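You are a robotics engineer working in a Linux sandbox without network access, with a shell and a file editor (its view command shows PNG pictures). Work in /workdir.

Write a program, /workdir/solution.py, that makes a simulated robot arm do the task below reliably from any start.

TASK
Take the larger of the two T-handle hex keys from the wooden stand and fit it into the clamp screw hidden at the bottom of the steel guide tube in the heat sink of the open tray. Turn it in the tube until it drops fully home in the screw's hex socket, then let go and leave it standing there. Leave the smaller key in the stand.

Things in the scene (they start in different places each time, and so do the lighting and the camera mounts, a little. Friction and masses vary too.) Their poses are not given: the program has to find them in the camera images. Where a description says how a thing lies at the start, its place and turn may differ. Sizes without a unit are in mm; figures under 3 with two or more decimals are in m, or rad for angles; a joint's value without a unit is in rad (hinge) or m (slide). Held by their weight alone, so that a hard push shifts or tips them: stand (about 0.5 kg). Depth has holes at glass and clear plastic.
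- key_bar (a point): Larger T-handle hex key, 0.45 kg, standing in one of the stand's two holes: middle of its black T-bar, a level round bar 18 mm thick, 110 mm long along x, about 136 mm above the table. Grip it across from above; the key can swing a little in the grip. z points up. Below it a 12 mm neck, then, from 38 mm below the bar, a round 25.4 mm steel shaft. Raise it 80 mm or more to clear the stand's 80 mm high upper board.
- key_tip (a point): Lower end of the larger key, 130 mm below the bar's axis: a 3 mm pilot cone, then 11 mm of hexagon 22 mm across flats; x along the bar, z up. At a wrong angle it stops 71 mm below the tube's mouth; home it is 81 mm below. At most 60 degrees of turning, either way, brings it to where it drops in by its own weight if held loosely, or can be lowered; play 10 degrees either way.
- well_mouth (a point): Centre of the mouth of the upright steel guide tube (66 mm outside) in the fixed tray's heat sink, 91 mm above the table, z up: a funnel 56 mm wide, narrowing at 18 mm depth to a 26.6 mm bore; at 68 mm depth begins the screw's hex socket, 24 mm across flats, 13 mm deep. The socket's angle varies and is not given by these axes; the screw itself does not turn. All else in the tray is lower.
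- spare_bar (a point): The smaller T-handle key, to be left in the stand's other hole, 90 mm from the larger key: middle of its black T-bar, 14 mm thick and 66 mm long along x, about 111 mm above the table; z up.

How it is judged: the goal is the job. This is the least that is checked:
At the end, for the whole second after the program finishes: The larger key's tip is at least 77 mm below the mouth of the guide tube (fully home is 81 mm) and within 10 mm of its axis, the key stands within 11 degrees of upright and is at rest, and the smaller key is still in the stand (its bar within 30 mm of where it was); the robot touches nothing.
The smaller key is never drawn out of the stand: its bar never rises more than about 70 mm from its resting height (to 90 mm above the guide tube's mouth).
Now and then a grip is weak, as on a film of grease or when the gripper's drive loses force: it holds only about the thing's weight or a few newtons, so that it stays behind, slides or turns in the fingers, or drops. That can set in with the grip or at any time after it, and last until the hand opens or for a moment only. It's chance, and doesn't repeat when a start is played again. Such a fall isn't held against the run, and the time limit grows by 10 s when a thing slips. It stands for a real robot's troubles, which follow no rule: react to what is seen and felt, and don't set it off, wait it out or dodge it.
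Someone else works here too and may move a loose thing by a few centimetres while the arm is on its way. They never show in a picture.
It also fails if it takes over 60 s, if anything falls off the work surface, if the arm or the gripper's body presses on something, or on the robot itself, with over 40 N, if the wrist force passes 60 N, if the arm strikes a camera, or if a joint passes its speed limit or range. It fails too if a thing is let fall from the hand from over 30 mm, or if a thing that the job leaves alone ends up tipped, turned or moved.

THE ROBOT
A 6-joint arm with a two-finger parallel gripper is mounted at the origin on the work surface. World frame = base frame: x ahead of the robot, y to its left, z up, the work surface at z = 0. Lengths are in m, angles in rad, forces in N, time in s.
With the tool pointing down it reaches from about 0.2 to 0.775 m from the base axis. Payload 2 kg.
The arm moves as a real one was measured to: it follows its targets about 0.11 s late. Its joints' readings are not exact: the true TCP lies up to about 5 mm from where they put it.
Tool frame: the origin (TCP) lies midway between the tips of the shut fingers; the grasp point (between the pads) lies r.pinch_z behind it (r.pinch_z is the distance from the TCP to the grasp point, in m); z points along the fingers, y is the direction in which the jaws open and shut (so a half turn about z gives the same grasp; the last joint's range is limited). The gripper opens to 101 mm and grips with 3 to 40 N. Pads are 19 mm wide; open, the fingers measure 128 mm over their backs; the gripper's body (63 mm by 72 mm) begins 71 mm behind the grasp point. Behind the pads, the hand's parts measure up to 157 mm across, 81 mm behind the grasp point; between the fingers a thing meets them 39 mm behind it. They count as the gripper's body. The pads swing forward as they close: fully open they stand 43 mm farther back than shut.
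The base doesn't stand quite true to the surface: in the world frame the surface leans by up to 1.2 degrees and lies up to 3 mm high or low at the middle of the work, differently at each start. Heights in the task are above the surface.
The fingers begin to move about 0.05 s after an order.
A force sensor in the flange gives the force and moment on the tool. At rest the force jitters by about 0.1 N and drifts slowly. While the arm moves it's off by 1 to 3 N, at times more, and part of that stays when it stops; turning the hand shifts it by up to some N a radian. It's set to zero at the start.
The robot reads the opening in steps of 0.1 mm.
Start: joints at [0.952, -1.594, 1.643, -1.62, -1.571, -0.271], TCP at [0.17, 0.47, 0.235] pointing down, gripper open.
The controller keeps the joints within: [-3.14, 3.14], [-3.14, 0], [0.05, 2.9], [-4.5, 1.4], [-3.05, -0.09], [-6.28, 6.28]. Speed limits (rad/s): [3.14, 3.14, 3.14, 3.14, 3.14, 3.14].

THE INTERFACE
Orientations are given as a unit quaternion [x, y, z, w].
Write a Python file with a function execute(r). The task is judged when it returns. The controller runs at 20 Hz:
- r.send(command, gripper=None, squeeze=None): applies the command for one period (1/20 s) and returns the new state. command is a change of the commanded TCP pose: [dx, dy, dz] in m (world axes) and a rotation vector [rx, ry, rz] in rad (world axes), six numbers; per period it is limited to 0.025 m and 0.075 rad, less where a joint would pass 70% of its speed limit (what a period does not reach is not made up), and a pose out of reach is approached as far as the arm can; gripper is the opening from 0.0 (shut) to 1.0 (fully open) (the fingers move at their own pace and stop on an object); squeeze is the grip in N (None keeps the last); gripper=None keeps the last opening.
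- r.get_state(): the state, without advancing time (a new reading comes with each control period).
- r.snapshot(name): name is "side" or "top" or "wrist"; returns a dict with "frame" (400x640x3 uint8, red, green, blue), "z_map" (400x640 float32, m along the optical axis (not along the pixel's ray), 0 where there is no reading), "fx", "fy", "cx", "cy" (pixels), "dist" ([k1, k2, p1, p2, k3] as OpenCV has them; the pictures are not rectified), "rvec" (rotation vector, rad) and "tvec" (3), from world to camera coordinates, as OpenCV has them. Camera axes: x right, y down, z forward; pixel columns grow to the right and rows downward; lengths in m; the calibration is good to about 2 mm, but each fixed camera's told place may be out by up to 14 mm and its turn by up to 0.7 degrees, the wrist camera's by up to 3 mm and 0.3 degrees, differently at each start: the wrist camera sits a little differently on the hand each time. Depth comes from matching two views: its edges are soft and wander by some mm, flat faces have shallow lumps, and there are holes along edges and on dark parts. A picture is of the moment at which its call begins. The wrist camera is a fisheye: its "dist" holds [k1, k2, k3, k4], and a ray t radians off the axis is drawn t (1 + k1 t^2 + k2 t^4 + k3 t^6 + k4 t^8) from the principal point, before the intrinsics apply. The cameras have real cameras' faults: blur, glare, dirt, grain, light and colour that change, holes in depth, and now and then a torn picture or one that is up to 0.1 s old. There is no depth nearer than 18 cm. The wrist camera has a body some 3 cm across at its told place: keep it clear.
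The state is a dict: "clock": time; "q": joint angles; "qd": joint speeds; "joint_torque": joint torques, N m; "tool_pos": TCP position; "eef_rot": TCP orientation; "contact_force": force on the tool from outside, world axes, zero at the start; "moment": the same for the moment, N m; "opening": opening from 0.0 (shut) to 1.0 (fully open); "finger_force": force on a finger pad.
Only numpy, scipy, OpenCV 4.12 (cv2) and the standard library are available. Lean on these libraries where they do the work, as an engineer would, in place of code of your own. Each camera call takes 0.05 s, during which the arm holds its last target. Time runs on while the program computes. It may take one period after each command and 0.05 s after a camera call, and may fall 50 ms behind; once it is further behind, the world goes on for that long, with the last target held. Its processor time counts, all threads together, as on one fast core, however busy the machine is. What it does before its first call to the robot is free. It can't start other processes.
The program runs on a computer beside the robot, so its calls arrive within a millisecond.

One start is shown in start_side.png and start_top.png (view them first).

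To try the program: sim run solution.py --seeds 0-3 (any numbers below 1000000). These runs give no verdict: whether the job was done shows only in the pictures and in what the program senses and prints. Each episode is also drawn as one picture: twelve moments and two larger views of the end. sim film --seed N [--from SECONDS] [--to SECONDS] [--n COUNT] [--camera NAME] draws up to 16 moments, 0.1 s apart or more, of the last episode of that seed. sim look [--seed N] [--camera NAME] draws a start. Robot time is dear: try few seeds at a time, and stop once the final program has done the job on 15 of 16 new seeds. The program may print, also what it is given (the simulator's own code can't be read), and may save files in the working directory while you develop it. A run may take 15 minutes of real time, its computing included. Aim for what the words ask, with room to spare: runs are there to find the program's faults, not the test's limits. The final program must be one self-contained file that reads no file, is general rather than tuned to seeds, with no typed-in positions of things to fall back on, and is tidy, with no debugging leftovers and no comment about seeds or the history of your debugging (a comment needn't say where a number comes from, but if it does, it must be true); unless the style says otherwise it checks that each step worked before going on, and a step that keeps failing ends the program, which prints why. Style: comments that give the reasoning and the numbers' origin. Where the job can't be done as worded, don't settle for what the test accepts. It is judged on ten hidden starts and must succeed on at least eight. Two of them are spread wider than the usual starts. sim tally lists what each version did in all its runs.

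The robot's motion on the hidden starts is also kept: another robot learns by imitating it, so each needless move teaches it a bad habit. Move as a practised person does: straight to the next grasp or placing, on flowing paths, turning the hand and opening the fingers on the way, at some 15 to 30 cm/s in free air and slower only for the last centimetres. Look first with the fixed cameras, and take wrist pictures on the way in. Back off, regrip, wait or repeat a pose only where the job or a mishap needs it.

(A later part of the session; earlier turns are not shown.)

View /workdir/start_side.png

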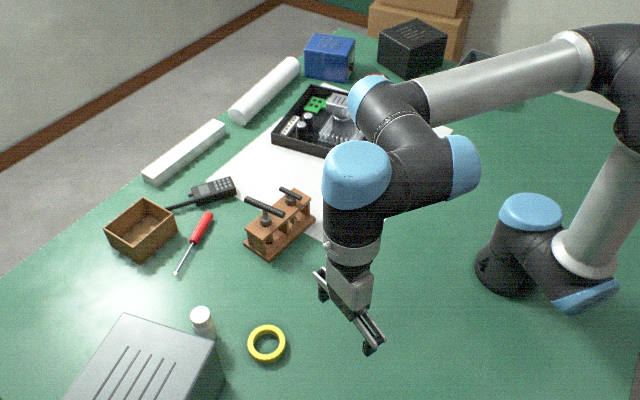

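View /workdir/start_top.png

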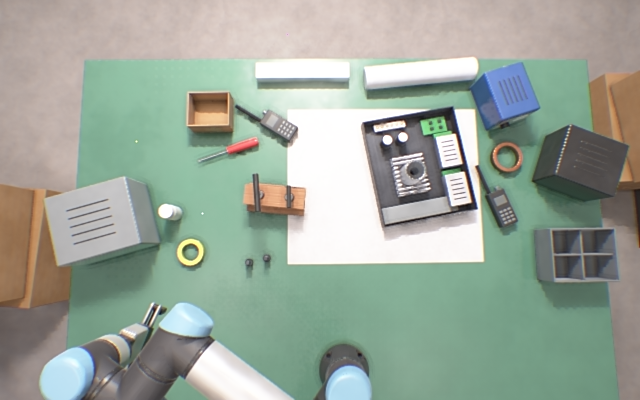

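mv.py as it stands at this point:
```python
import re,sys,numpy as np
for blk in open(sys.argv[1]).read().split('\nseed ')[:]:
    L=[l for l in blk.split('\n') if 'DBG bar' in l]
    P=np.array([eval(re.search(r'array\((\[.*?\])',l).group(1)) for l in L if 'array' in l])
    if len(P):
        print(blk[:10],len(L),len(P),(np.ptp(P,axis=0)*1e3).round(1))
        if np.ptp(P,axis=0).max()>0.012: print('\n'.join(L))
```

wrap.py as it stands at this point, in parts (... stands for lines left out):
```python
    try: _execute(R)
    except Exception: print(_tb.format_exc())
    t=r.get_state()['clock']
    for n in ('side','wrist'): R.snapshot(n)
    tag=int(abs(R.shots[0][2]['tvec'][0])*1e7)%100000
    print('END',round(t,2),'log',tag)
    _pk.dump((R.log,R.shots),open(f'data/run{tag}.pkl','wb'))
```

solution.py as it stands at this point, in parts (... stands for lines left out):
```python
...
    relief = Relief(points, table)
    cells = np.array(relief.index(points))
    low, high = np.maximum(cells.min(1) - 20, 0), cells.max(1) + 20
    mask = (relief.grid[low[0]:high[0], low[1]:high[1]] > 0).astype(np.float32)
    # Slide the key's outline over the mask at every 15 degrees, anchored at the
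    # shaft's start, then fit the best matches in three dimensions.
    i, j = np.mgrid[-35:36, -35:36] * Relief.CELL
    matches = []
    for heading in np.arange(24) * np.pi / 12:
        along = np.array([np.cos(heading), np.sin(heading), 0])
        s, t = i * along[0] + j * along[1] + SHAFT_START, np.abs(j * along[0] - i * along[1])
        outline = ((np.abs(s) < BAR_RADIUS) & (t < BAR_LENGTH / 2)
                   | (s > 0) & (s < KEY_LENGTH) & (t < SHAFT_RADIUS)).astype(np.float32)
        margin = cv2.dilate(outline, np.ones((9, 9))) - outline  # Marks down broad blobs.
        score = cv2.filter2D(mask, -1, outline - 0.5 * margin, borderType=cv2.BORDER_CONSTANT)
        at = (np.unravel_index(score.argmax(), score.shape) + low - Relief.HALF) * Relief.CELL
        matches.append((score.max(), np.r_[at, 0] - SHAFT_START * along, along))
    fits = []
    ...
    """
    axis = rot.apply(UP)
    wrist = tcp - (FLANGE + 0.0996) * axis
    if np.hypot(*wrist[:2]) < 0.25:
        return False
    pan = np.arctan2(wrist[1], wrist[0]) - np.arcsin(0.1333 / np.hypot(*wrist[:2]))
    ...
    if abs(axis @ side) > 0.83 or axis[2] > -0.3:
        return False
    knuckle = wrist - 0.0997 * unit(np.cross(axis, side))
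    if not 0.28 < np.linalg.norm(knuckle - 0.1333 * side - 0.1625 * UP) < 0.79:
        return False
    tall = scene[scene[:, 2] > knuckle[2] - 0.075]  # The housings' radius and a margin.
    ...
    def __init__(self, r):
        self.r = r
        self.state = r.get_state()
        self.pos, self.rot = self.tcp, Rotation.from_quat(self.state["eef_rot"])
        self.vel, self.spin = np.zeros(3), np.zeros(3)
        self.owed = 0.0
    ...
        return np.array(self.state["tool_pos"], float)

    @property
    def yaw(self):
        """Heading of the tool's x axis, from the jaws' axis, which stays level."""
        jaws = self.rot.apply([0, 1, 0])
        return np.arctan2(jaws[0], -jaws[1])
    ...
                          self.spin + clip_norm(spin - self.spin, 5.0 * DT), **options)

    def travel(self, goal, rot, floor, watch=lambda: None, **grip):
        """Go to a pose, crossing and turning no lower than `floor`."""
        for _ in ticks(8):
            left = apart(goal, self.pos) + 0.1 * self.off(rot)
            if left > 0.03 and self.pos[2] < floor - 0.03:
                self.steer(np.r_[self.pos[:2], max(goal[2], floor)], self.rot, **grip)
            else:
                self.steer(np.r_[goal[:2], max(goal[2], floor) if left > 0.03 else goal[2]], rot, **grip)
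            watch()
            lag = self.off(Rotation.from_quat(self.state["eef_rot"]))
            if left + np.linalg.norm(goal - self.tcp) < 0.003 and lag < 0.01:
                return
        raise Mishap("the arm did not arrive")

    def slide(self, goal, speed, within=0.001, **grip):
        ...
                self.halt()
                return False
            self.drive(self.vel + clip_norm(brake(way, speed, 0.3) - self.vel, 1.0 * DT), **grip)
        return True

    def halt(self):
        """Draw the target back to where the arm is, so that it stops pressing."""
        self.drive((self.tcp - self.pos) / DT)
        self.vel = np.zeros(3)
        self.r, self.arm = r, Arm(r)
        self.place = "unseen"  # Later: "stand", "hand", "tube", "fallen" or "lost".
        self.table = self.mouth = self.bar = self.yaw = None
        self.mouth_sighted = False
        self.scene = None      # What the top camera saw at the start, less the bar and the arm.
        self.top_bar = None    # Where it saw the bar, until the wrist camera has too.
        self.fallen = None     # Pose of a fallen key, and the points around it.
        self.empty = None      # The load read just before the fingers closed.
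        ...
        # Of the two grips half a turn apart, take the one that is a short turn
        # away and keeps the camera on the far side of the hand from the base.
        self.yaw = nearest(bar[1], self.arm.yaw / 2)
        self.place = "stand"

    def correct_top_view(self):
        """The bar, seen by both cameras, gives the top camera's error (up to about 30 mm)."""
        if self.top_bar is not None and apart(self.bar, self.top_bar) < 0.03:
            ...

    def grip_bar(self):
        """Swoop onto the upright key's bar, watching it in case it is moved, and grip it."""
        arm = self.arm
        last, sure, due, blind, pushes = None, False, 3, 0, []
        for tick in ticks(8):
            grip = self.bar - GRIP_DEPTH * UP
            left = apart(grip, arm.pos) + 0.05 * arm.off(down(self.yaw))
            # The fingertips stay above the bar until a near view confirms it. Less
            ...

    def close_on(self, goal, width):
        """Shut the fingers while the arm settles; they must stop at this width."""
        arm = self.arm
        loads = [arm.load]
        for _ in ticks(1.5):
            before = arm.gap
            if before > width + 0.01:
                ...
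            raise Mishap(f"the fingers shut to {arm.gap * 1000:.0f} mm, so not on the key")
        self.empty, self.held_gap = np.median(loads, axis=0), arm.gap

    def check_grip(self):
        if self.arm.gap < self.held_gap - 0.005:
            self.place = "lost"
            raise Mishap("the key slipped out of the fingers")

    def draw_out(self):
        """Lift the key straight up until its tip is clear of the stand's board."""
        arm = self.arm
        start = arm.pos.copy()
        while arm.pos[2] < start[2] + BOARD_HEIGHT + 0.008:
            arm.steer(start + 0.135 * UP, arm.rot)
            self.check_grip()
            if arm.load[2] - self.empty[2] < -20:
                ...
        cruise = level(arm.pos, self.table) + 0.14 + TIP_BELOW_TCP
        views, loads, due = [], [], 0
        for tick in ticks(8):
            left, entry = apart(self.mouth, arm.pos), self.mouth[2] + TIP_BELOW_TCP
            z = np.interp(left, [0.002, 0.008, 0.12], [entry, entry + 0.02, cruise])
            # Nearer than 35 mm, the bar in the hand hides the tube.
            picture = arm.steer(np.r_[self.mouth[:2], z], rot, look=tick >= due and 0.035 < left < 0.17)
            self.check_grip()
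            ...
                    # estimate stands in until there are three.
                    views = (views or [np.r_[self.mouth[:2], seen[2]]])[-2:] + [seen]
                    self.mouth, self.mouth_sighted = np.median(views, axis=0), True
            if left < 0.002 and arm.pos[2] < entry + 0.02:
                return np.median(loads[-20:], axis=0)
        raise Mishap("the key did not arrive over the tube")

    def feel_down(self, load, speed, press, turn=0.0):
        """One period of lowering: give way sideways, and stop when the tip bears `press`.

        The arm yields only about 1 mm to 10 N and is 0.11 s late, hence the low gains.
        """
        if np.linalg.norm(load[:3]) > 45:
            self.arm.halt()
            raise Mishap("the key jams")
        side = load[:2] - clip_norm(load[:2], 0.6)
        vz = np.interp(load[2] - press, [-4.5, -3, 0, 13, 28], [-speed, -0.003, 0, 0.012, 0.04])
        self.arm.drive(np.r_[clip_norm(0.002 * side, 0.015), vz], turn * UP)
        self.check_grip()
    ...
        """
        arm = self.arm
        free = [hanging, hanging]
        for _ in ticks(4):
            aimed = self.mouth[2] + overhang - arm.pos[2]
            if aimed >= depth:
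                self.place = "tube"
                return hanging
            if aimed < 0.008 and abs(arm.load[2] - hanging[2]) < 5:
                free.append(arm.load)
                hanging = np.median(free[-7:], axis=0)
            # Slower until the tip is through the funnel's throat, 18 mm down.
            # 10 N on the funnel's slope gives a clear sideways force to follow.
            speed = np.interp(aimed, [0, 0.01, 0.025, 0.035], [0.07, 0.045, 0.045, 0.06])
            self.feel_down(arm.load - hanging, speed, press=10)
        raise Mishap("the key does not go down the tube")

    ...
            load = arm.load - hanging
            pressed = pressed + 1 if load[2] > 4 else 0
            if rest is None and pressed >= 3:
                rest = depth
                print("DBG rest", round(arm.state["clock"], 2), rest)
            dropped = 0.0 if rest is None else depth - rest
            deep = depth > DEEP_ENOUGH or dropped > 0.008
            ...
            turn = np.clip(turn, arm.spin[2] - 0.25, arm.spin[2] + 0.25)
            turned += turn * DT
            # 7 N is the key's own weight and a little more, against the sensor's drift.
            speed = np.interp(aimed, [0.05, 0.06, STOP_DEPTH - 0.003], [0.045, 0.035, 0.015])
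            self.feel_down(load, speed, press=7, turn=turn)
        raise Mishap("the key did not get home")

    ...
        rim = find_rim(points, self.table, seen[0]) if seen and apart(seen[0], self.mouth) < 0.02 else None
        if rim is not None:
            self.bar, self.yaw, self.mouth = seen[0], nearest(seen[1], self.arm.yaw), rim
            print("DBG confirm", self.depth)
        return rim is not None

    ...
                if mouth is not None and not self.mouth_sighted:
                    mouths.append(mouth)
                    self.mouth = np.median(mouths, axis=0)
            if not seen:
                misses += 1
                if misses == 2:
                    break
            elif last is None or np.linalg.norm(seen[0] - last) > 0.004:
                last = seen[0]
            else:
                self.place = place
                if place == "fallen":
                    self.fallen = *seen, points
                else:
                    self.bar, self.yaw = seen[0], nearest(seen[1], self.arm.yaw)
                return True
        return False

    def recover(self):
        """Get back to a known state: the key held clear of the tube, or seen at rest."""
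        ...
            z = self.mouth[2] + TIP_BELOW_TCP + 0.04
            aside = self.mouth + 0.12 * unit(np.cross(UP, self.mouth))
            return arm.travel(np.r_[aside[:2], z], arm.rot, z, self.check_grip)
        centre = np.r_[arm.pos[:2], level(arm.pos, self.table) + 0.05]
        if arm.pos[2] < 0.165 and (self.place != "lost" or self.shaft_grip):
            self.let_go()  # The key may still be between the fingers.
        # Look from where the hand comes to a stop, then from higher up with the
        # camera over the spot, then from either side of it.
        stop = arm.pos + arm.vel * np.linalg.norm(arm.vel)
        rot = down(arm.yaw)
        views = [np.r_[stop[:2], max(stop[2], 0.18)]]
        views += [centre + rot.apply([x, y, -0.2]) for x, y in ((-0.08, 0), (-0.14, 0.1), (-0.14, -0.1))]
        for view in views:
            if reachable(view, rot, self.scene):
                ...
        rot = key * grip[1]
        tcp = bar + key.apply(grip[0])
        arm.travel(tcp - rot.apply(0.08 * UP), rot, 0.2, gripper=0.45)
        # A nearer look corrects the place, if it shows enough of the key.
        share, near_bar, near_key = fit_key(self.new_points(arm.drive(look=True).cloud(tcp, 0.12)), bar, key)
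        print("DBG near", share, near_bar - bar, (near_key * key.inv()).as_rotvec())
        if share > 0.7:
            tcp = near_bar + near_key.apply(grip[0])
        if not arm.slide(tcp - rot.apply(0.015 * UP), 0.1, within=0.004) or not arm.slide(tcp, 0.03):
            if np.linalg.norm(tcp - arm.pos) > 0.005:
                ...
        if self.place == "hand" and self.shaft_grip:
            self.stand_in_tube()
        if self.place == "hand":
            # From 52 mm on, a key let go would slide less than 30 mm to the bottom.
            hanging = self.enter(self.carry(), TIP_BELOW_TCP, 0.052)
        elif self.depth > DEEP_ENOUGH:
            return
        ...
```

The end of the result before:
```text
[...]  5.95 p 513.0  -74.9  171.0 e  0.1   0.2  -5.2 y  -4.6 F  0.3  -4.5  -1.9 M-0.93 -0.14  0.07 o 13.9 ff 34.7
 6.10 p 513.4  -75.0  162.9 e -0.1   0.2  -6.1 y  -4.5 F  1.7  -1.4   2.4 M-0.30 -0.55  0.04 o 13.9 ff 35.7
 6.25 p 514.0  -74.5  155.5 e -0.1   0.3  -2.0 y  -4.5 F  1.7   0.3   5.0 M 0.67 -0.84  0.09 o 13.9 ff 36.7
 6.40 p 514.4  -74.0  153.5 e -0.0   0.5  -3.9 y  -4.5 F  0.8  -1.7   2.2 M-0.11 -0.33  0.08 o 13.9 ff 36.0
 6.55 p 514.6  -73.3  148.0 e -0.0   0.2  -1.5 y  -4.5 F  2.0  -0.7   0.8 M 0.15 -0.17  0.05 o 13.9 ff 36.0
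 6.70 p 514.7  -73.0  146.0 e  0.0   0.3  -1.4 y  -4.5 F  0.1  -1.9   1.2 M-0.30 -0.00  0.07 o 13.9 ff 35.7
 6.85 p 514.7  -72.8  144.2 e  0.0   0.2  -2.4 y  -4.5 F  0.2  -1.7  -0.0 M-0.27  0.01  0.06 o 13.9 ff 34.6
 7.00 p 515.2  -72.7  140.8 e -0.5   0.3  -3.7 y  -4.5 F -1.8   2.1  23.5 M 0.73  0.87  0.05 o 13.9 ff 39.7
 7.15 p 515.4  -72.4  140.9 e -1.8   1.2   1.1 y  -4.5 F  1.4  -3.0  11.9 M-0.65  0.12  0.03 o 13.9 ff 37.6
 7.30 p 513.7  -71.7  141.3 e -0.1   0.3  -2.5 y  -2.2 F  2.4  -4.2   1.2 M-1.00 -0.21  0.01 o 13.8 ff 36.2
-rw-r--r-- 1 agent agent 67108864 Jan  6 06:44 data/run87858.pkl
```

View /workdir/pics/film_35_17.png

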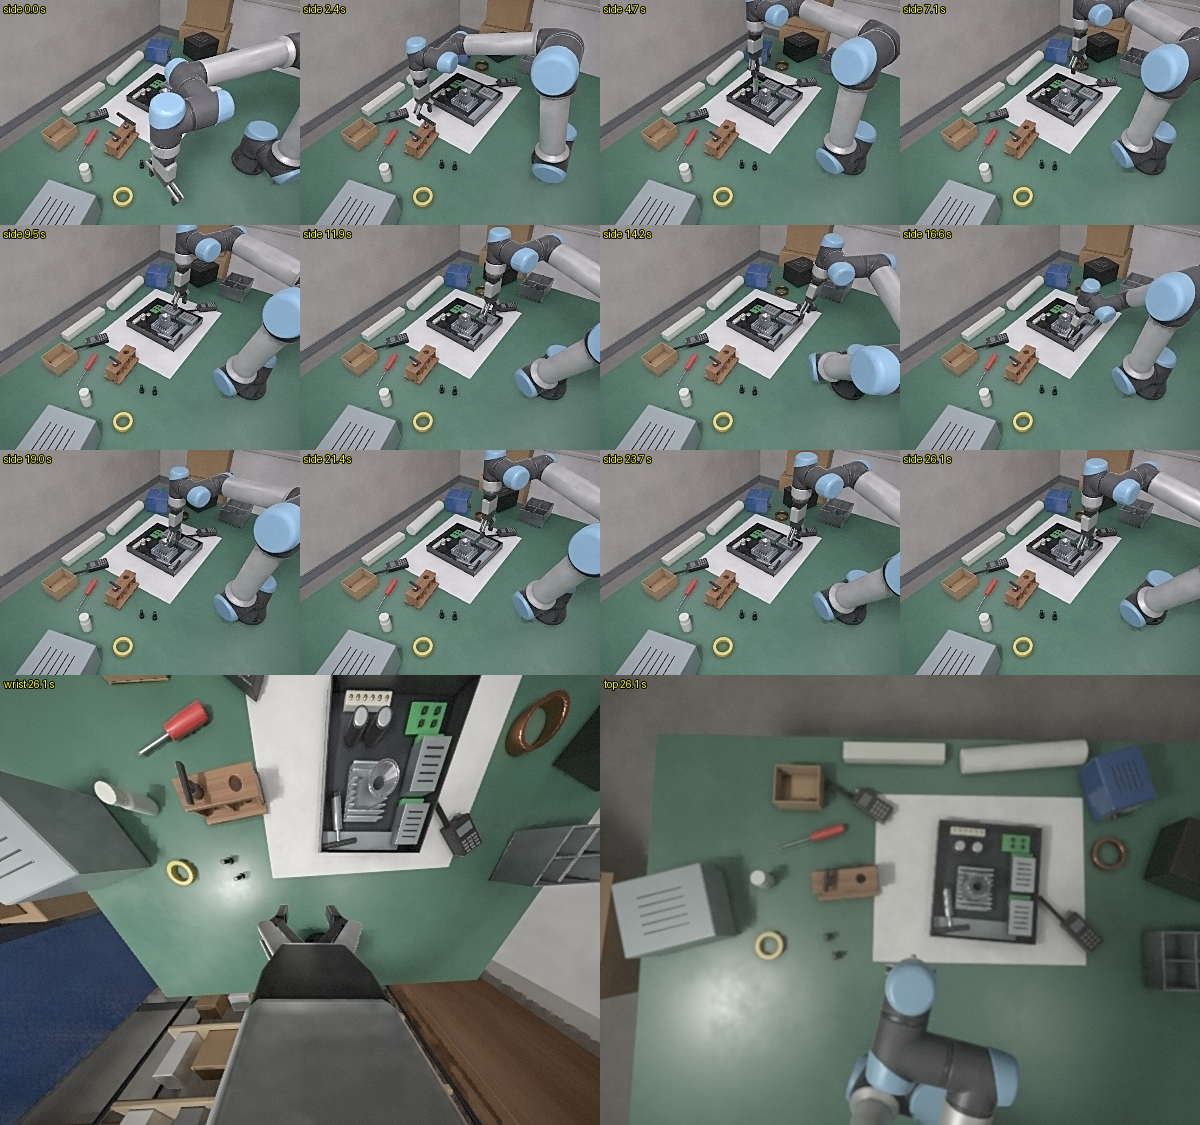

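```bash
cd /workdir; python3 - <<'E'
s=open('solution.py').read()
def rep(a,b):
    global s
    assert s.count(a)==1,(s.count(a),a)
    s=s.replace(a,b)
rep('''    # Slide the key's outline over the mask at every 15 degrees, anchored at the
    # shaft's start, then fit the best matches in three dimensions.
''','''
    def filled(shape):
        return cv2.filter2D(mask, -1, (shape / shape.sum()).astype(np.float32), borderType=cv2.BORDER_CONSTANT)

    # Slide the key's outline over the mask at every 15 degrees, anchored at the
    # shaft's start, then fit the best matches in three dimensions. Both halves of
    # the bar and the shaft must be filled: the tray's thin walls, which the top
    # camera blurs away and which so count as new, fill only one or the other.
''')
a=s.index("        s, t = i * along"); b=s.index("        at = (np.unravel")
s=s[:a]+'''        s, t = i * along[0] + j * along[1] + SHAFT_START, j * along[0] - i * along[1]
        bar = (np.abs(s) < BAR_RADIUS) & (np.abs(t) < BAR_LENGTH / 2)
        shaft = (s > SHAFT_START / 2) & (s < KEY_LENGTH) & (np.abs(t) < SHAFT_RADIUS)
        margin = ndimage.binary_dilation(bar | shaft, iterations=5) & ~(bar | shaft)  # Marks down broad blobs.
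        score = np.cbrt(filled(bar & (t > 0)) * filled(bar & (t < 0)) * filled(shaft)) - 0.7 * filled(margin)
'''+s[b:]
rep("    mask = (relief.grid[low[0]:high[0], low[1]:high[1]] > 0).astype(np.float32)","    mask = ndimage.binary_opening(relief.grid[low[0]:high[0], low[1]:high[1]] > 0, np.ones((3, 3))).astype(np.float32)")
rep("np.hypot(*wrist[:2]) < 0.25","np.hypot(*wrist[:2]) < 0.2")
rep("not 0.28 <","not 0.19 <")
rep('''            if left + np.linalg.norm(goal - self.tcp) < 0.003 and lag < 0.01:
                return
''','''            if left + np.linalg.norm(goal - self.tcp) < 0.003 and self.off(self.true_rot) < 0.01:
                return
            # What the controller cuts off at a joint's speed limit is not made up.
            idle = idle + 1 if left + abs(goal[2] - self.pos[2]) < 0.001 else 0
            if idle > 16:
                self.pos, self.rot, idle = self.tcp, self.true_rot, 0
''')
rep('''            lag = self.off(Rotation.from_quat(self.state["eef_rot"]))\n''','')
rep('''no lower than `floor`."""\n''','''no lower than `floor`."""\n        idle = 0\n''')
rep('''self.tcp, Rotation.from_quat(self.state["eef_rot"])''','self.tcp, self.true_rot')
rep('''    @property
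    def yaw(self):''','''    @property
    def true_rot(self):
        return Rotation.from_quat(self.state["eef_rot"])

    @property
    def yaw(self):''')
s=s.replace("true_rot","tcp_rot")
rep('''    def check_grip(self):
        if self.arm.gap < self.held_gap - 0.005:
            self.place = "lost"
''','''    @property
    def slack(self):
        """How much lower the key may hang than where it was gripped.

        The opening narrows by some 0.3 mm when the bar slides a few mm down the pads.
        It does not tell how far, so then allow for all the way to the fingertips.
        """
        return GRIP_DEPTH if self.arm.gap < self.held_gap - 0.00025 else 0.0

    def check_grip(self):
        if self.arm.gap < self.held_gap - 0.005:
            self.place, self.whereabouts = "lost", self.arm.tcp
''')
rep('''            left, entry = apart(self.mouth, arm.pos), self.mouth[2] + TIP_BELOW_TCP
            z = np.interp(left, [0.002, 0.008, 0.12], [entry, entry + 0.02, cruise])
''','''            left, entry = apart(self.mouth, arm.pos), self.mouth[2] + TIP_BELOW_TCP
            z = np.interp(left, [0.002, 0.006, 0.12], [entry + 0.01, entry + 0.022, cruise]) + self.slack
''')
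rep("if left < 0.002 and arm.pos[2] < entry + 0.02:","if left < 0.001:")
rep("start[2] + BOARD_HEIGHT + 0.008:","start[2] + BOARD_HEIGHT + 0.008 + self.slack:")
rep("arm.steer(start + 0.135 * UP, arm.rot)","arm.steer(start + (0.135 + self.slack) * UP, arm.rot)")
rep('''    def feel_down(self, load, speed, press, turn=0.0):
        """One period of lowering: give''','''    def feel_down(self, load, depth, press, turn=0.0):
        """One period of lowering from `depth`: give''')
rep("if np.linalg.norm(load[:3]) > 45:","if np.linalg.norm(load[:3]) > 40:")
rep('''        side = load[:2] - clip_norm(load[:2], 0.6)
''','''        # Slower through the funnel's throat, 18 mm down, and slowest onto the screw.
        speed = np.interp(depth + self.slack, [-0.005, 0.01, 0.025, 0.035, 0.048, 0.06, STOP_DEPTH - 0.003],
                          [0.08, 0.045, 0.045, 0.06, 0.05, 0.035, 0.015])
        side = load[:2] - clip_norm(load[:2], 0.6)  # Less than that is drift.
''')
rep('''            # Slower until the tip is through the funnel's throat, 18 mm down.
''','')
rep('''            speed = np.interp(aimed, [0, 0.01, 0.025, 0.035], [0.07, 0.045, 0.045, 0.06])
''','')
rep('''            speed = np.interp(aimed, [0.05, 0.06, STOP_DEPTH - 0.003], [0.045, 0.035, 0.015])
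''','')
rep("hanging, speed, press=10","hanging, aimed, press=10");rep("load, speed, press=7","load, aimed, press=7")
rep('''                self.place = "tube"
                return hanging''','''                return hanging''')
rep("        for _ in ticks(4):\n            aimed","        for _ in ticks(5):\n            aimed")
rep("                rest = depth\n",'                rest, self.place = depth, "tube"\n')
rep('''            # From 52 mm on, a key let go would slide less than 30 mm to the bottom.
            hanging = self.enter(self.carry(), TIP_BELOW_TCP, 0.052)''','''            # At 48 mm, even a key that has slid to the fingertips is short of the screw.
            hanging = self.enter(self.carry(), TIP_BELOW_TCP, 0.048)''')
rep('''        arm = self.arm
        for _ in ticks(1):
''','''        arm = self.arm
        self.place, self.whereabouts = "lost", arm.tcp  # Until it is seen again.
        for _ in ticks(1):
''')
rep('''        centre = np.r_[arm.pos[:2], level(arm.pos, self.table) + 0.05]
''','')
rep('''between the fingers.
''','''between the fingers.
        centre = np.r_[self.whereabouts[:2], level(self.whereabouts, self.table) + 0.05]
''')
rep("((-0.08, 0), (-0.14, 0.1), (-0.14, -0.1))","((-0.1, 0), (-0.16, 0.1), (-0.16, -0.1))")
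rep('''        self.place = "stand"

''','''        self.place, self.whereabouts = "stand", self.bar

''')
rep('''        self.mouth_sighted = False
''','''        self.mouth_sighted = False
        self.whereabouts = None  # Where to look for the key: where it was last seen or held.
''')
rep('''            if not seen:
                misses += 1
                if misses == 2:
                    break
            elif last is None or np.linalg.norm(seen[0] - last) > 0.004:
                last = seen[0]
            else:
                self.place = place
''','''            if not seen:
                misses += 1
                if misses == 2:
                    break
                continue
            ends = np.array([seen[0], seen[0] + (seen[1].apply(UP) if place == "fallen" else -UP) * KEY_LENGTH])
            if last is not None and np.abs(ends - last).max() < 0.004:
                self.place, self.whereabouts = place, ends.mean(0)
''')
rep('''                return True
        return False
''','''                return True
            last = ends
        return False
''')
rep("if it shows enough of the key.","if it shows enough of the key and roughly agrees.")
rep("        if share > 0.7:\n","        if share > 0.6 and np.linalg.norm(near_bar - bar) < 0.008 and (near_key * key.inv()).magnitude() < 0.12:\n")
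open('solution.py','w').write(s)
w=open('wrap.py').read()
w=w.replace("    _pk.dump((R.log,R.shots),","    for _,_,x in R.shots: x['z_map']=(np.minimum(x['z_map'],6)*1e4).astype(np.uint16); x['frame']=cv2.imencode('.jpg',x['frame'])[1]\n    _pk.dump((R.log,R.shots[:90]),").replace("    for n in ('side','wrist'): R.snapshot(n)\n","")
w+="    if '_jobs' in globals(): _pk.dump((_jobs[-1].scene,_jobs[-1].table,_jobs[-1].mouth),open(f'data/scene{tag}.pkl','wb'))\n"
open('wrap.py','w').write(w)
E
rm data/run*; (cat solution.py wrap.py fault.py; echo "FRACS=[0.03,0.15,0.5,0.65,0.8,0.93,1.01]") > devf.py; for r in 17 20-22; do sim run devf.py --seeds $r; done > o2.txt; (cat solution.py wrap.py fault.py; echo "FRACS=[-0.08,0.45,0.55,0.65,0.72]") > devf.py; sim run devf.py --seeds 24-29 >>o2.txt;  grep -v -e "DBG bar" -e "DBG mouth" -e printed -e "DBG confirm" o2.txt | cut -c1-150; python3 mv.py o2.txt | grep -v DBG
```

```text
seed 17: ran (7.26 s, 0.36 s of it while the program computed)
  peaks (forces smoothed over 0.04 s; joint_speed as a share of its limit): {'wrist_N': 7.08, 'joint_speed': 0.22}
    FAULT frac 0.8
    At 5.0 s: the key slipped out of the fingers.
    DBG fallen [0.15, 0.19, 0.3, 0.15, 0.33, 0.18] [0.5287 0.2083 0.0755] [ 0.7857  0.0788 -0.6136] [-0.0716  0.9968  0.0363]
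    The key is home, its tip 81 mm below the mouth.
    END 5.96 log 87858
seed 17 drawn, picture: /workdir/pics/film_36_17.png
1 run
seed 20: ran (12.14 s, 3.94 s of it while the program computed)
  peaks (forces smoothed over 0.04 s; joint_speed as a share of its limit): {'wrist_N': 5.18, 'joint_speed': 0.2}
    FAULT frac 0.15
    At 4.0 s: the key slipped out of the fingers.
    DBG fallen [0.73, 0.55, 0.58, 0.42, 0.73, 0.5] [0.3464 0.1156 0.0121] [ 0.9555  0.2951 -0.0047] [-0.2949  0.9544 -0.0467]
    DBG fallen [0.72, 0.55, 0.72, 0.56, 0.72, 0.63] [0.3464 0.1157 0.0121] [ 0.9559  0.2936 -0.0021] [-0.2933  0.9544 -0.0556]
    DBG fallen [1.0, 1.0, 0.64, 1.0, 0.66, 0.58] [0.3471 0.1146 0.0114] [ 0.9503  0.3113 -0.0064] [-0.3112  0.9489 -0.0519]
    DBG fallen [0.99, 0.99, 0.99, 0.58, 0.65, 0.57] [0.3469 0.1159 0.0114] [ 0.9542  0.299  -0.0049] [-0.2989  0.9531 -0.0469]
    At 6.9 s: the fallen key is out of reach.
    DBG fallen [1.0, 1.0, 1.0, 0.57, 0.55, 1.0] [0.3469 0.1148 0.0115] [ 0.9505  0.3106 -0.0064] [-0.3105  0.9489 -0.0567]
    DBG fallen [1.0, 1.0, 1.0, 0.6, 0.66, 0.56] [0.347  0.1146 0.0115] [ 0.9502  0.3115 -0.0058] [-0.3114  0.9489 -0.0506]
    At 7.7 s: the fallen key is out of reach.
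    DBG fallen [1.0, 1.0, 1.0, 0.56, 0.56, 0.52] [0.3473 0.1155 0.0112] [ 0.9522  0.3053 -0.0026] [-0.305   0.9507 -0.0562]
    DBG fallen [1.0, 1.0, 1.0, 0.56, 0.56, 0.62] [0.3468 0.115  0.0118] [ 0.9523  0.305  -0.0099] [-0.305   0.9503 -0.0632]
    At 8.7 s: the fallen key is out of reach.
    DBG fallen [1.0, 1.0, 1.0, 0.56, 0.64, 0.62] [0.3469 0.1146 0.0115] [ 0.9501  0.3119 -0.0097] [-0.312   0.9486 -0.0525]
    DBG fallen [1.0, 1.0, 1.0, 0.54, 0.55, 0.58] [0.3468 0.1153 0.0114] [ 0.952   0.3061 -0.0068] [-0.306   0.9504 -0.0563]
    At 9.6 s: the fallen key is out of reach.
    DBG fallen [0.99, 0.99, 0.99, 0.66, 0.71, 0.57] [0.3468 0.1145 0.0114] [ 0.9511  0.3087 -0.0058] [-0.3087  0.9501 -0.0459]
    DBG fallen [1.0, 1.0, 1.0, 0.62, 0.63, 0.58] [0.3468 0.1152 0.0111] [ 0.9527  0.3039 -0.0016] [-0.3036  0.9513 -0.0541]
    At 10.5 s: the fallen key is out of reach.
    Giving up after 6 attempts.
    END 10.84 log 98065
seed 21: stopped at 10.38 s: the force at the wrist passed 60 N (10.38 s, 1.56 s of it while the program computed)
  peaks (forces smoothed over 0.04 s; joint_speed as a share of its limit): {'wrist_N': 67.09, 'joint_speed': 0.24}
    FAULT frac 0.8
    At 5.0 s: the key slipped out of the fingers.
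    DBG fallen [0.41, 0.41, 0.4, 0.44, 0.38, 0.44] [ 0.5153 -0.0397  0.1118] [-0.0532 -0.5956  0.8016] [ 0.9617 -0.2468 -0.1195]
    DBG fallen [0.92, 0.92, 0.92, 0.49, 0.51, 0.92] [ 0.4997 -0.1309  0.0314] [0.7031 0.1674 0.6911] [-0.5342  0.7658  0.3581]
    DBG fallen [0.98, 0.98, 0.57, 0.98, 0.59, 0.53] [ 0.6206 -0.1356  0.0313] [-0.5844  0.7798  0.2245] [-0.8103 -0.5456 -0.2138]
    DBG fallen [0.97, 0.97, 0.52, 0.54, 0.6, 0.97] [ 0.5868 -0.1552  0.0147] [ 0.0753  0.9971 -0.0107] [-0.9966  0.0749 -0.0351]
    DBG fallen [0.99, 0.99, 0.55, 0.99, 0.54, 0.56] [ 0.5869 -0.1558  0.0151] [ 0.0714  0.9973 -0.0161] [-0.9969  0.0708 -0.0333]
    DBG option 0.79 1 1 12.068804323106644 0.03644811015127116
    DBG option 0.79 1 -1 12.082354858955304 0.03644811015127116
    DBG option 0.96 1 1 10.30385399734551 0.038118378335499026
    DBG option 0.96 1 -1 10.318180270369211 0.038118378335499026
    DBG option 1.13 1 1 12.396011835195006 0.0398888759031587
    DBG option 1.13 1 -1 12.410960698805408 0.0398888759031587
    DBG near 0.9544386422976501 [-0.003   0.0004  0.0003] [ 0.0088 -0.0093 -0.0066]
seed 22: ran (33.92 s, 3.92 s of it while the program computed)
  peaks (forces smoothed over 0.04 s; joint_speed as a share of its limit): {'wrist_N': 28.53, 'joint_speed': 0.34}
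    FAULT frac 0.8
    At 4.8 s: the key slipped out of the fingers.
    DBG fallen [0.51, 0.61, 0.44, 0.39, 0.53, 0.35] [ 0.4019 -0.1616  0.0337] [ 0.0796 -0.9963  0.0313] [0.7475 0.0804 0.6594]
    DBG fallen [0.98, 0.98, 0.98, 0.5, 0.47, 0.51] [ 0.6294 -0.1878  0.0079] [0.1491 0.5017 0.8521] [-0.9694  0.2443  0.0258]
    DBG fallen [1.0, 1.0, 0.56, 0.52, 0.54, 1.0] [ 0.6299 -0.1924  0.0074] [0.122  0.8852 0.4489] [-0.991   0.1334  0.0063]
    DBG fallen [0.99, 0.99, 0.55, 0.57, 0.57, 0.99] [ 0.6299 -0.193   0.0069] [0.1197 0.8849 0.4501] [-0.9915  0.1295  0.0089]
    DBG option 0.79 1 1 59.64174033520893 0.02461934441852176
    DBG option 0.79 1 -1 31.663915840363767 0.020090140481848325
    DBG option 0.96 1 1 2.361917294486245 0.011399302652940636
    DBG option 0.96 1 -1 2.963696807742938 0.011399302652940636
    DBG option 1.13 1 1 1.869965897935289 0.010902562754083581
    DBG option 1.13 1 -1 2.5205589705199483 0.010902562754083578
    DBG near 0.3637221269296741 [0.     0.0014 0.0023] [-0.078  -0.5809 -0.3008]
    At 10.0 s: something is in the way of the fallen key.
    DBG fallen [1.0, 1.0, 0.53, 0.55, 0.55, 0.57] [ 0.6289 -0.1919  0.0076] [0.1237 0.885  0.4489] [-0.9907  0.1356  0.0058]
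    DBG fallen [0.97, 0.97, 0.54, 0.55, 0.57, 0.52] [ 0.6286 -0.1919  0.0074] [0.1283 0.8837 0.4501] [-0.9903  0.1389  0.0095]
    DBG option 0.79 1 1 60.87386326925733 0.02742560753701121
    DBG option 0.79 1 -1 32.22300803558877 0.021295527351494658
    DBG option 0.96 1 1 2.1422392453794186 0.011572361027429302
    DBG option 0.96 1 -1 4.198049055413947 0.011572361027429302
    DBG option 1.13 1 1 1.4690619035568906 0.011075837062921645
    DBG option 1.13 1 -1 3.698990664582851 0.011075837062921645
    DBG near 0.35636942675159233 [0.0006 0.0003 0.002 ] [0.0139 0.0781 0.0336]
    At 15.7 s: something is in the way of the fallen key.
    DBG fallen [1.0, 1.0, 0.54, 0.54, 0.58, 0.53] [ 0.629  -0.1921  0.0075] [0.1231 0.8856 0.4478] [-0.9909  0.1348  0.0058]
    DBG fallen [1.0, 1.0, 0.54, 0.55, 1.0, 0.48] [ 0.6288 -0.1919  0.0076] [0.1269 0.8854 0.4471] [-0.9909  0.1339  0.0161]
    DBG option 0.79 1 1 57.55562623656852 0.0282933419133174
    DBG option 0.79 1 -1 31.225965338199625 0.020993792446664602
    DBG option 0.96 1 1 2.109135722174737 0.0115806063398536
    DBG option 0.96 1 -1 4.1751158021093975 0.0115806063398536
    DBG option 1.13 1 1 1.4515669317861404 0.011078261124500721
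    DBG option 1.13 1 -1 3.692004939614978 0.011078261124500721
    DBG near 0.35763358778625953 [0.0009 0.0003 0.002 ] [0.0315 0.2097 0.1054]
    At 21.3 s: something is in the way of the fallen key.
    DBG fallen [1.0, 1.0, 0.53, 0.55, 0.5, 0.55] [ 0.6288 -0.192   0.0077] [0.1251 0.8862 0.446 ] [-0.9908  0.1347  0.0102]
    DBG fallen [0.99, 0.99, 0.52, 0.51, 0.54, 0.99] [ 0.6284 -0.1919  0.0076] [0.1348 0.884  0.4477] [-0.9896  0.1427  0.0162]
    DBG option 0.79 1 1 56.78260611221028 0.026960147583519032
    DBG option 0.79 1 -1 30.202776420170743 0.02097724866909644
    DBG option 0.96 1 1 2.1697527366650737 0.01076599892622879
    DBG option 0.96 1 -1 4.228893364549739 0.01076599892622879
    DBG option 1.13 1 1 1.4897545202808704 0.010264988015987627
    DBG option 1.13 1 -1 3.7230513720527627 0.010264988015987627
    DBG near 0.35 [0.0013 0.0003 0.0021] [0.0108 0.0855 0.0519]
    At 26.9 s: something is in the way of the fallen key.
    DBG fallen [1.0, 1.0, 0.51, 0.51, 1.0, 0.54] [ 0.6287 -0.1918  0.0077] [0.1274 0.8853 0.4473] [-0.9907  0.135   0.0151]
    DBG fallen [1.0, 1.0, 0.53, 1.0, 0.54, 0.55] [ 0.6281 -0.1914  0.0075] [0.136  0.8825 0.4503] [-0.9895  0.1436  0.0175]
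    DBG option 0.79 1 1 59.94550795905392 0.027581221037880653
    DBG option 0.79 1 -1 31.549071883441076 0.02121101272749398
    DBG option 0.96 1 1 2.0241001154419673 0.010449328430060786
    DBG option 0.96 1 -1 4.086648779711233 0.010449328430060786
    DBG option 1.13 1 1 1.3304897122679584 0.00995339400134176
    DBG option 1.13 1 -1 3.5675032060179945 0.00995339400134176
    DBG near 0.3602915951972556 [ 0.0018 -0.0001  0.0018] [0.0164 0.111  0.0685]
    At 32.6 s: something is in the way of the fallen key.
    Giving up after 6 attempts.
    END 32.56 log 57051
seed 20 drawn, picture: /workdir/pics/film_39_20.png
seed 21 drawn, picture: /workdir/pics/film_39_21.png
seed 22 drawn, picture: /workdir/pics/film_39_22.png
3 run
seed 24: ran (21.02 s, 1.02 s of it while the program computed)
  peaks (forces smoothed over 0.04 s; joint_speed as a share of its limit): {'wrist_N': 39.49, 'joint_speed': 0.69}
    FAULT frac 0.72
    At 5.3 s: the key slipped out of the fingers.
    DBG fallen [0.52, 0.52, 0.69, 0.62, 0.59, 0.62] [ 0.5562 -0.2002  0.0484] [-0.3323  0.9372 -0.1058] [-0.8068 -0.3405 -0.4828]
    DBG fallen [0.97, 0.97, 0.72, 0.97, 0.71, 0.65] [ 0.5889 -0.1649  0.0544] [-0.7344  0.5816 -0.3497] [-0.4192 -0.794  -0.4402]
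    DBG fallen [0.98, 0.98, 0.98, 0.75, 0.77, 0.8] [ 0.589  -0.1647  0.0545] [-0.7341  0.5818 -0.3502] [-0.4209 -0.7945 -0.4377]
    DBG option 0.79 1 1 0.5234691914112404 -0.0009729762670709352
    DBG option 0.79 1 -1 2.8443132452252886 -0.0009729762670709352
    DBG option 0.96 1 1 0.395138174819771 -0.0008972064548420228
    DBG option 0.96 1 -1 2.839784526017048 -0.0008972064548420228
    DBG option 1.13 1 1 0.3141621733743113 0.0008286527479572647
    DBG option 1.13 1 -1 2.8375693817606003 0.0008286527479572647
    DBG near 0.9025241675617615 [ 0.0006 -0.0023 -0.0005] [ 0.0043 -0.0023  0.0019]
    The key is home, its tip 80 mm below the mouth.
    END 19.73 log 96269
seed 25: ran (18.33 s, 1.03 s of it while the program computed)
  peaks (forces smoothed over 0.04 s; joint_speed as a share of its limit): {'wrist_N': 5.99, 'joint_speed': 0.41}
    FAULT frac -0.08
    At 4.0 s: the key slipped out of the fingers.
    DBG fallen [1.0, 1.0, 1.0, 0.57, 0.58, 0.58] [0.5397 0.2366 0.0113] [ 0.0667 -0.9977  0.012 ] [0.9951 0.0674 0.0717]
    DBG fallen [1.0, 1.0, 1.0, 0.57, 0.56, 0.57] [0.5343 0.2378 0.0105] [ 0.0867 -0.9962 -0.0022] [ 0.996   0.0867 -0.0225]
    DBG fallen [1.0, 1.0, 1.0, 0.6, 0.57, 0.6] [0.5345 0.2374 0.0102] [ 0.0884 -0.9961 -0.0008] [ 0.996   0.0884 -0.009 ]
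    DBG option 0.79 1 1 1.5969423199156048 0.00016860441414656702
    DBG option 0.79 1 -1 1.8402574368791969 0.00016860441414657396
    DBG option 0.96 1 1 1.8295304613348409 0.008928812420081332
    DBG option 0.96 1 -1 2.087113382930445 0.008928812420081346
    DBG option 1.13 1 1 1.699286247785845 0.007318751639113177
    DBG option 1.13 1 -1 1.9684390981297486 0.007318751639113177
    DBG near 0.8483870967741935 [ 0.0034 -0.0046 -0.0004] [-0.008   0.0187 -0.0127]
    The key is home, its tip 81 mm below the mouth.
    END 17.03 log 40705
seed 26: ran (26.27 s, 3.82 s of it while the program computed)
  peaks (forces smoothed over 0.04 s; joint_speed as a share of its limit): {'wrist_N': 46.91, 'joint_speed': 0.44}
    FAULT frac 0.72
    At 5.0 s: the key slipped out of the fingers.
    DBG fallen [0.98, 0.98, 0.51, 0.98, 0.73, 0.47] [ 0.5579 -0.0974  0.0775] [-0.5077  0.6818 -0.5267] [-0.8585 -0.3491  0.3757]
    DBG fallen [0.98, 0.98, 0.98, 0.56, 0.51, 0.57] [ 0.5819 -0.088   0.0609] [-0.6656  0.6342 -0.3934] [-0.7079 -0.7034  0.0639]
    DBG fallen [0.98, 0.98, 0.98, 0.54, 0.56, 0.6] [ 0.5817 -0.0882  0.0606] [-0.6696  0.6302 -0.393 ] [-0.689  -0.7246  0.0121]
    DBG option 0.79 1 1 3.0014206143987696 0.018250133333956878
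    DBG option 0.79 1 -1 4.426697280996375 0.018250133333956878
    DBG option 0.96 1 1 2.3699547259628306 0.01673642896257859
    DBG option 0.96 1 -1 3.8391377165108342 0.01673642896257859
    DBG option 1.13 1 1 2.1157423590183075 0.015070290414329668
    DBG option 1.13 1 -1 3.603814783655671 0.015070290414329668
    DBG near 0.9308695652173912 [0.0009 0.0003 0.0002] [ 0.0014 -0.0019 -0.0033]
    At 9.3 s: something is in the way of the fallen key.
    DBG fallen [0.97, 0.97, 0.97, 0.7, 0.55, 0.68] [ 0.5824 -0.0877  0.0606] [-0.6678  0.6323 -0.3927] [-0.6909 -0.7229  0.011 ]
    DBG fallen [0.97, 0.97, 0.97, 0.58, 0.54, 0.55] [ 0.5823 -0.0877  0.0607] [-0.6689  0.6311 -0.3927] [-0.6901 -0.7236  0.0127]
    DBG option 0.79 1 1 2.5351049918290394 0.01920086408019949
    DBG option 0.79 1 -1 5.29365632168479 0.019200864080199484
    DBG option 0.96 1 1 1.8097947181371372 0.017086739864808582
    DBG option 0.96 1 -1 4.742860952533494 0.017086739864808582
    DBG option 1.13 1 1 1.4632313267809367 0.015420863231106988
    DBG option 1.13 1 -1 4.57080315551418 0.015420863231106988
    DBG near 0.9305251641137854 [ 0.0005 -0.0004  0.0001] [ 0.004  -0.0032 -0.0003]
    At 13.2 s: something is in the way of the fallen key.
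    DBG fallen [0.97, 0.97, 0.97, 0.56, 0.58, 0.55] [ 0.5825 -0.0875  0.0607] [-0.6671  0.6308 -0.3964] [-0.6908 -0.723   0.012 ]
    DBG fallen [0.97, 0.97, 0.97, 0.54, 0.56, 0.67] [ 0.5824 -0.0879  0.0606] [-0.6654  0.6341 -0.3939] [-0.6932 -0.7207  0.0106]
    DBG option 0.79 1 1 7.079499985709852 0.09224304942202688
    DBG option 0.79 1 -1 9.835542618936163 0.09224304942202688
    DBG option 0.96 1 1 3.9955970359565955 0.043097604009721124
    DBG option 0.96 1 -1 6.926078614296542 0.043097604009721124
    DBG option 1.13 1 1 1.432950274962057 0.01529118482033899
    DBG option 1.13 1 -1 4.537591430725378 0.01529118482033899
    DBG near 0.9172947510094213 [ 0.     -0.0002  0.0001] [0.0028 0.0015 0.0005]
    At 17.1 s: something is in the way of the fallen key.
    DBG fallen [0.98, 0.98, 0.98, 0.58, 0.57, 0.57] [ 0.5823 -0.0876  0.0607] [-0.6684  0.6302 -0.3952] [-0.6898 -0.7239  0.0122]
    DBG fallen [0.97, 0.97, 0.97, 0.56, 0.56, 0.55] [ 0.5823 -0.0879  0.0606] [-0.6653  0.6354 -0.3919] [-0.6938 -0.7201  0.0103]
    DBG option 0.79 1 1 1.88544072940975 0.0162708538584002
    DBG option 0.79 1 -1 4.643300316440026 0.0162708538584002
    DBG option 0.96 1 1 2.015037220737595 0.017142316150454362
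    DBG option 0.96 1 -1 4.94741525660305 0.017142316150454362
    DBG option 1.13 1 1 1.4801179005271328 0.015477193735875715
    DBG option 1.13 1 -1 4.587010046324534 0.015477193735875715
    DBG near 0.9298226164079824 [ 0.0003 -0.0002  0.0002] [0.0011 0.0011 0.0049]
    At 21.0 s: something is in the way of the fallen key.
    DBG fallen [0.98, 0.98, 0.98, 0.59, 0.62, 0.72] [ 0.5821 -0.0877  0.0606] [-0.6646  0.6343 -0.3949] [-0.6944 -0.7195  0.013 ]
    DBG fallen [0.97, 0.97, 0.97, 0.58, 0.56, 0.6] [ 0.5824 -0.0879  0.0605] [-0.666   0.6354 -0.3908] [-0.6942 -0.7197  0.0129]
    DBG option 0.79 1 1 11.321003632071873 0.10072511673500296
    DBG option 0.79 1 -1 14.078216241449354 0.10072511673500296
    DBG option 0.96 1 1 18.61608141838281 0.056982366570269255
    DBG option 0.96 1 -1 21.547820696007502 0.056982366570269255
    DBG option 1.13 1 1 1.4965996716533196 0.015131897982416466
    DBG option 1.13 1 -1 4.602866781831909 0.015131897982416466
    DBG near 0.9291111111111112 [0.0004 0.     0.0003] [ 0.0016 -0.0013  0.0086]
    At 24.9 s: something is in the way of the fallen key.
    Giving up after 6 attempts.
    END 24.92 log 46004
seed 27: stopped at 9.59 s: the force at the wrist passed 60 N (9.59 s, 1.45 s of it while the program computed)
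  peaks (forces smoothed over 0.04 s; joint_speed as a share of its limit): {'wrist_N': 62.73, 'joint_speed': 0.4}
    FAULT frac -0.08
    At 3.5 s: the key slipped out of the fingers.
    DBG fallen [0.82, 0.32, 0.42, 0.32, 0.25, 0.25] [ 0.3966 -0.0099  0.0363] [ 0.9985 -0.0517  0.0157] [ 0.053   0.9937 -0.099 ]
    DBG fallen [0.84, 0.81, 0.8, 0.35, 0.6, 0.81] [ 0.3992 -0.0057  0.0364] [-0.047  -0.9989  0.0009] [ 0.9888 -0.0464  0.1418]
    DBG fallen [0.83, 0.82, 0.31, 0.8, 0.26, 0.67] [ 0.4023 -0.0046  0.0405] [-0.077  -0.9963 -0.0391] [ 0.9965 -0.0756 -0.0367]
    DBG fallen [0.85, 0.84, 0.31, 0.81, 0.26, 0.29] [ 0.3999 -0.005   0.0368] [-0.061  -0.9981 -0.0101] [ 0.9917 -0.0618  0.113 ]
    DBG option 0.79 1 1 33.63330588091694 0.052090318094225055
    DBG option 0.79 1 -1 1.434416071262288 -0.0065219801018666715
    DBG option 0.96 1 1 3.4208190084402688 0.012392121118291605
    DBG option 0.96 1 -1 1.3599319671337569 -0.007526448935022991
    DBG option 1.13 1 1 1.934243350077169 -0.011264050985037428
    DBG option 1.13 1 -1 1.3015105827944313 -0.011264050985037428
    DBG near 0.7 [-0.0097  0.0028  0.0093] [0.0136 0.4431 0.0464]
seed 28: ran (19.51 s, 0.06 s of it while the program computed)
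  peaks (forces smoothed over 0.04 s; joint_speed as a share of its limit): {'wrist_N': 53.99, 'joint_speed': 0.23}
    FAULT frac -0.08
    At 3.8 s: the key slipped out of the fingers.
    At 8.9 s: the key jams.
    At 11.2 s: the key jams.
    At 13.6 s: the key jams.
    At 15.8 s: the key jams.
    At 18.1 s: the key jams.
    Giving up after 6 attempts.
    END 18.15 log 71805
seed 29: stopped at 15.67 s: the force at the wrist passed 60 N (15.67 s, 1.76 s of it while the program computed)
  peaks (forces smoothed over 0.04 s; joint_speed as a share of its limit): {'wrist_N': 62.38, 'joint_speed': 0.32}
    FAULT frac 0.55
    At 5.0 s: the key slipped out of the fingers.
    DBG fallen [0.92, 0.81, 0.9, 0.58, 0.49, 0.6] [ 0.4994 -0.17    0.08  ] [ 0.6679  0.5433 -0.5087] [-0.7073  0.2508 -0.6609]
    DBG fallen [0.68, 0.71, 0.9, 0.71, 0.75, 0.74] [0.5318 0.0799 0.0476] [0.1206 0.9336 0.3373] [-0.5181  0.349  -0.7809]
    DBG fallen [0.75, 0.75, 0.77, 0.75, 0.75, 0.91] [0.5346 0.0777 0.0476] [0.0944 0.9432 0.3184] [-0.5576  0.3151 -0.768 ]
    DBG option 0.79 1 1 25.40755894264952 0.028188682683760923
    DBG option 0.79 1 -1 24.493754288140895 0.028188682683760923
    DBG option 0.96 1 1 16.471521775058925 0.027327819144447346
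    DBG option 0.96 1 -1 16.83814070610858 0.027327819144447346
    DBG option 1.13 1 1 13.048277515723244 0.02660969068923339
    DBG option 1.13 1 -1 13.440608023668965 0.02660969068923339
    DBG near 0.5919354838709677 [-0.0013 -0.0068  0.012 ] [-0.1944  0.0511  0.0057]
    At 9.7 s: something is in the way of the fallen key.
    DBG fallen [1.0, 1.0, 1.0, 0.71, 0.63, 0.66] [ 0.4907 -0.1106  0.0187] [ 0.9999 -0.014  -0.0097] [0.0144 0.9988 0.0474]
    DBG fallen [1.0, 1.0, 1.0, 0.59, 0.66, 0.69] [ 0.4904 -0.11    0.0189] [ 0.9997 -0.0216 -0.0114] [0.0221 0.9987 0.0465]
    DBG option 0.96 1 1 8.692846757512312 0.021670454280904736
    DBG option 0.96 1 -1 8.836260503204489 0.021670454280904736
    DBG option 1.13 1 1 8.716851270902353 0.027264420177977755
    DBG option 1.13 1 -1 8.86648705331058 0.027264420177977755
    DBG near 0.8670394036208732 [ 0.0101 -0.0069  0.0122] [0.0103 0.1396 0.1012]
seed 24 drawn, picture: /workdir/pics/film_45_24.png
seed 25 drawn, picture: /workdir/pics/film_45_25.png
seed 26 drawn, picture: /workdir/pics/film_45_26.png
seed 27 drawn, picture: /workdir/pics/film_45_27.png
seed 28 drawn, picture: /workdir/pics/film_45_28.png
seed 29 drawn, picture: /workdir/pics/film_45_29.png
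6 run
seed 17: r 9 8 [5.1 5.6 0.6]
20: ran (1 8 8 [3.2 3.2 2.2]
21: stoppe 8 8 [1.8 6.1 0.8]
22: ran (3 8 8 [6.  4.8 0.7]
24: ran (2 8 8 [8.3 9.9 1.4]
25: ran (1 10 8 [3.8 6.4 6. ]
26: ran (2 9 9 [5.7 1.5 1.5]
27: stoppe 8 8 [3.3 6.9 1. ]
28: ran (1 13 13 [24.1 10.6  8.3]
29: stoppe 10 10 [6.9 5.3 2.1]
```

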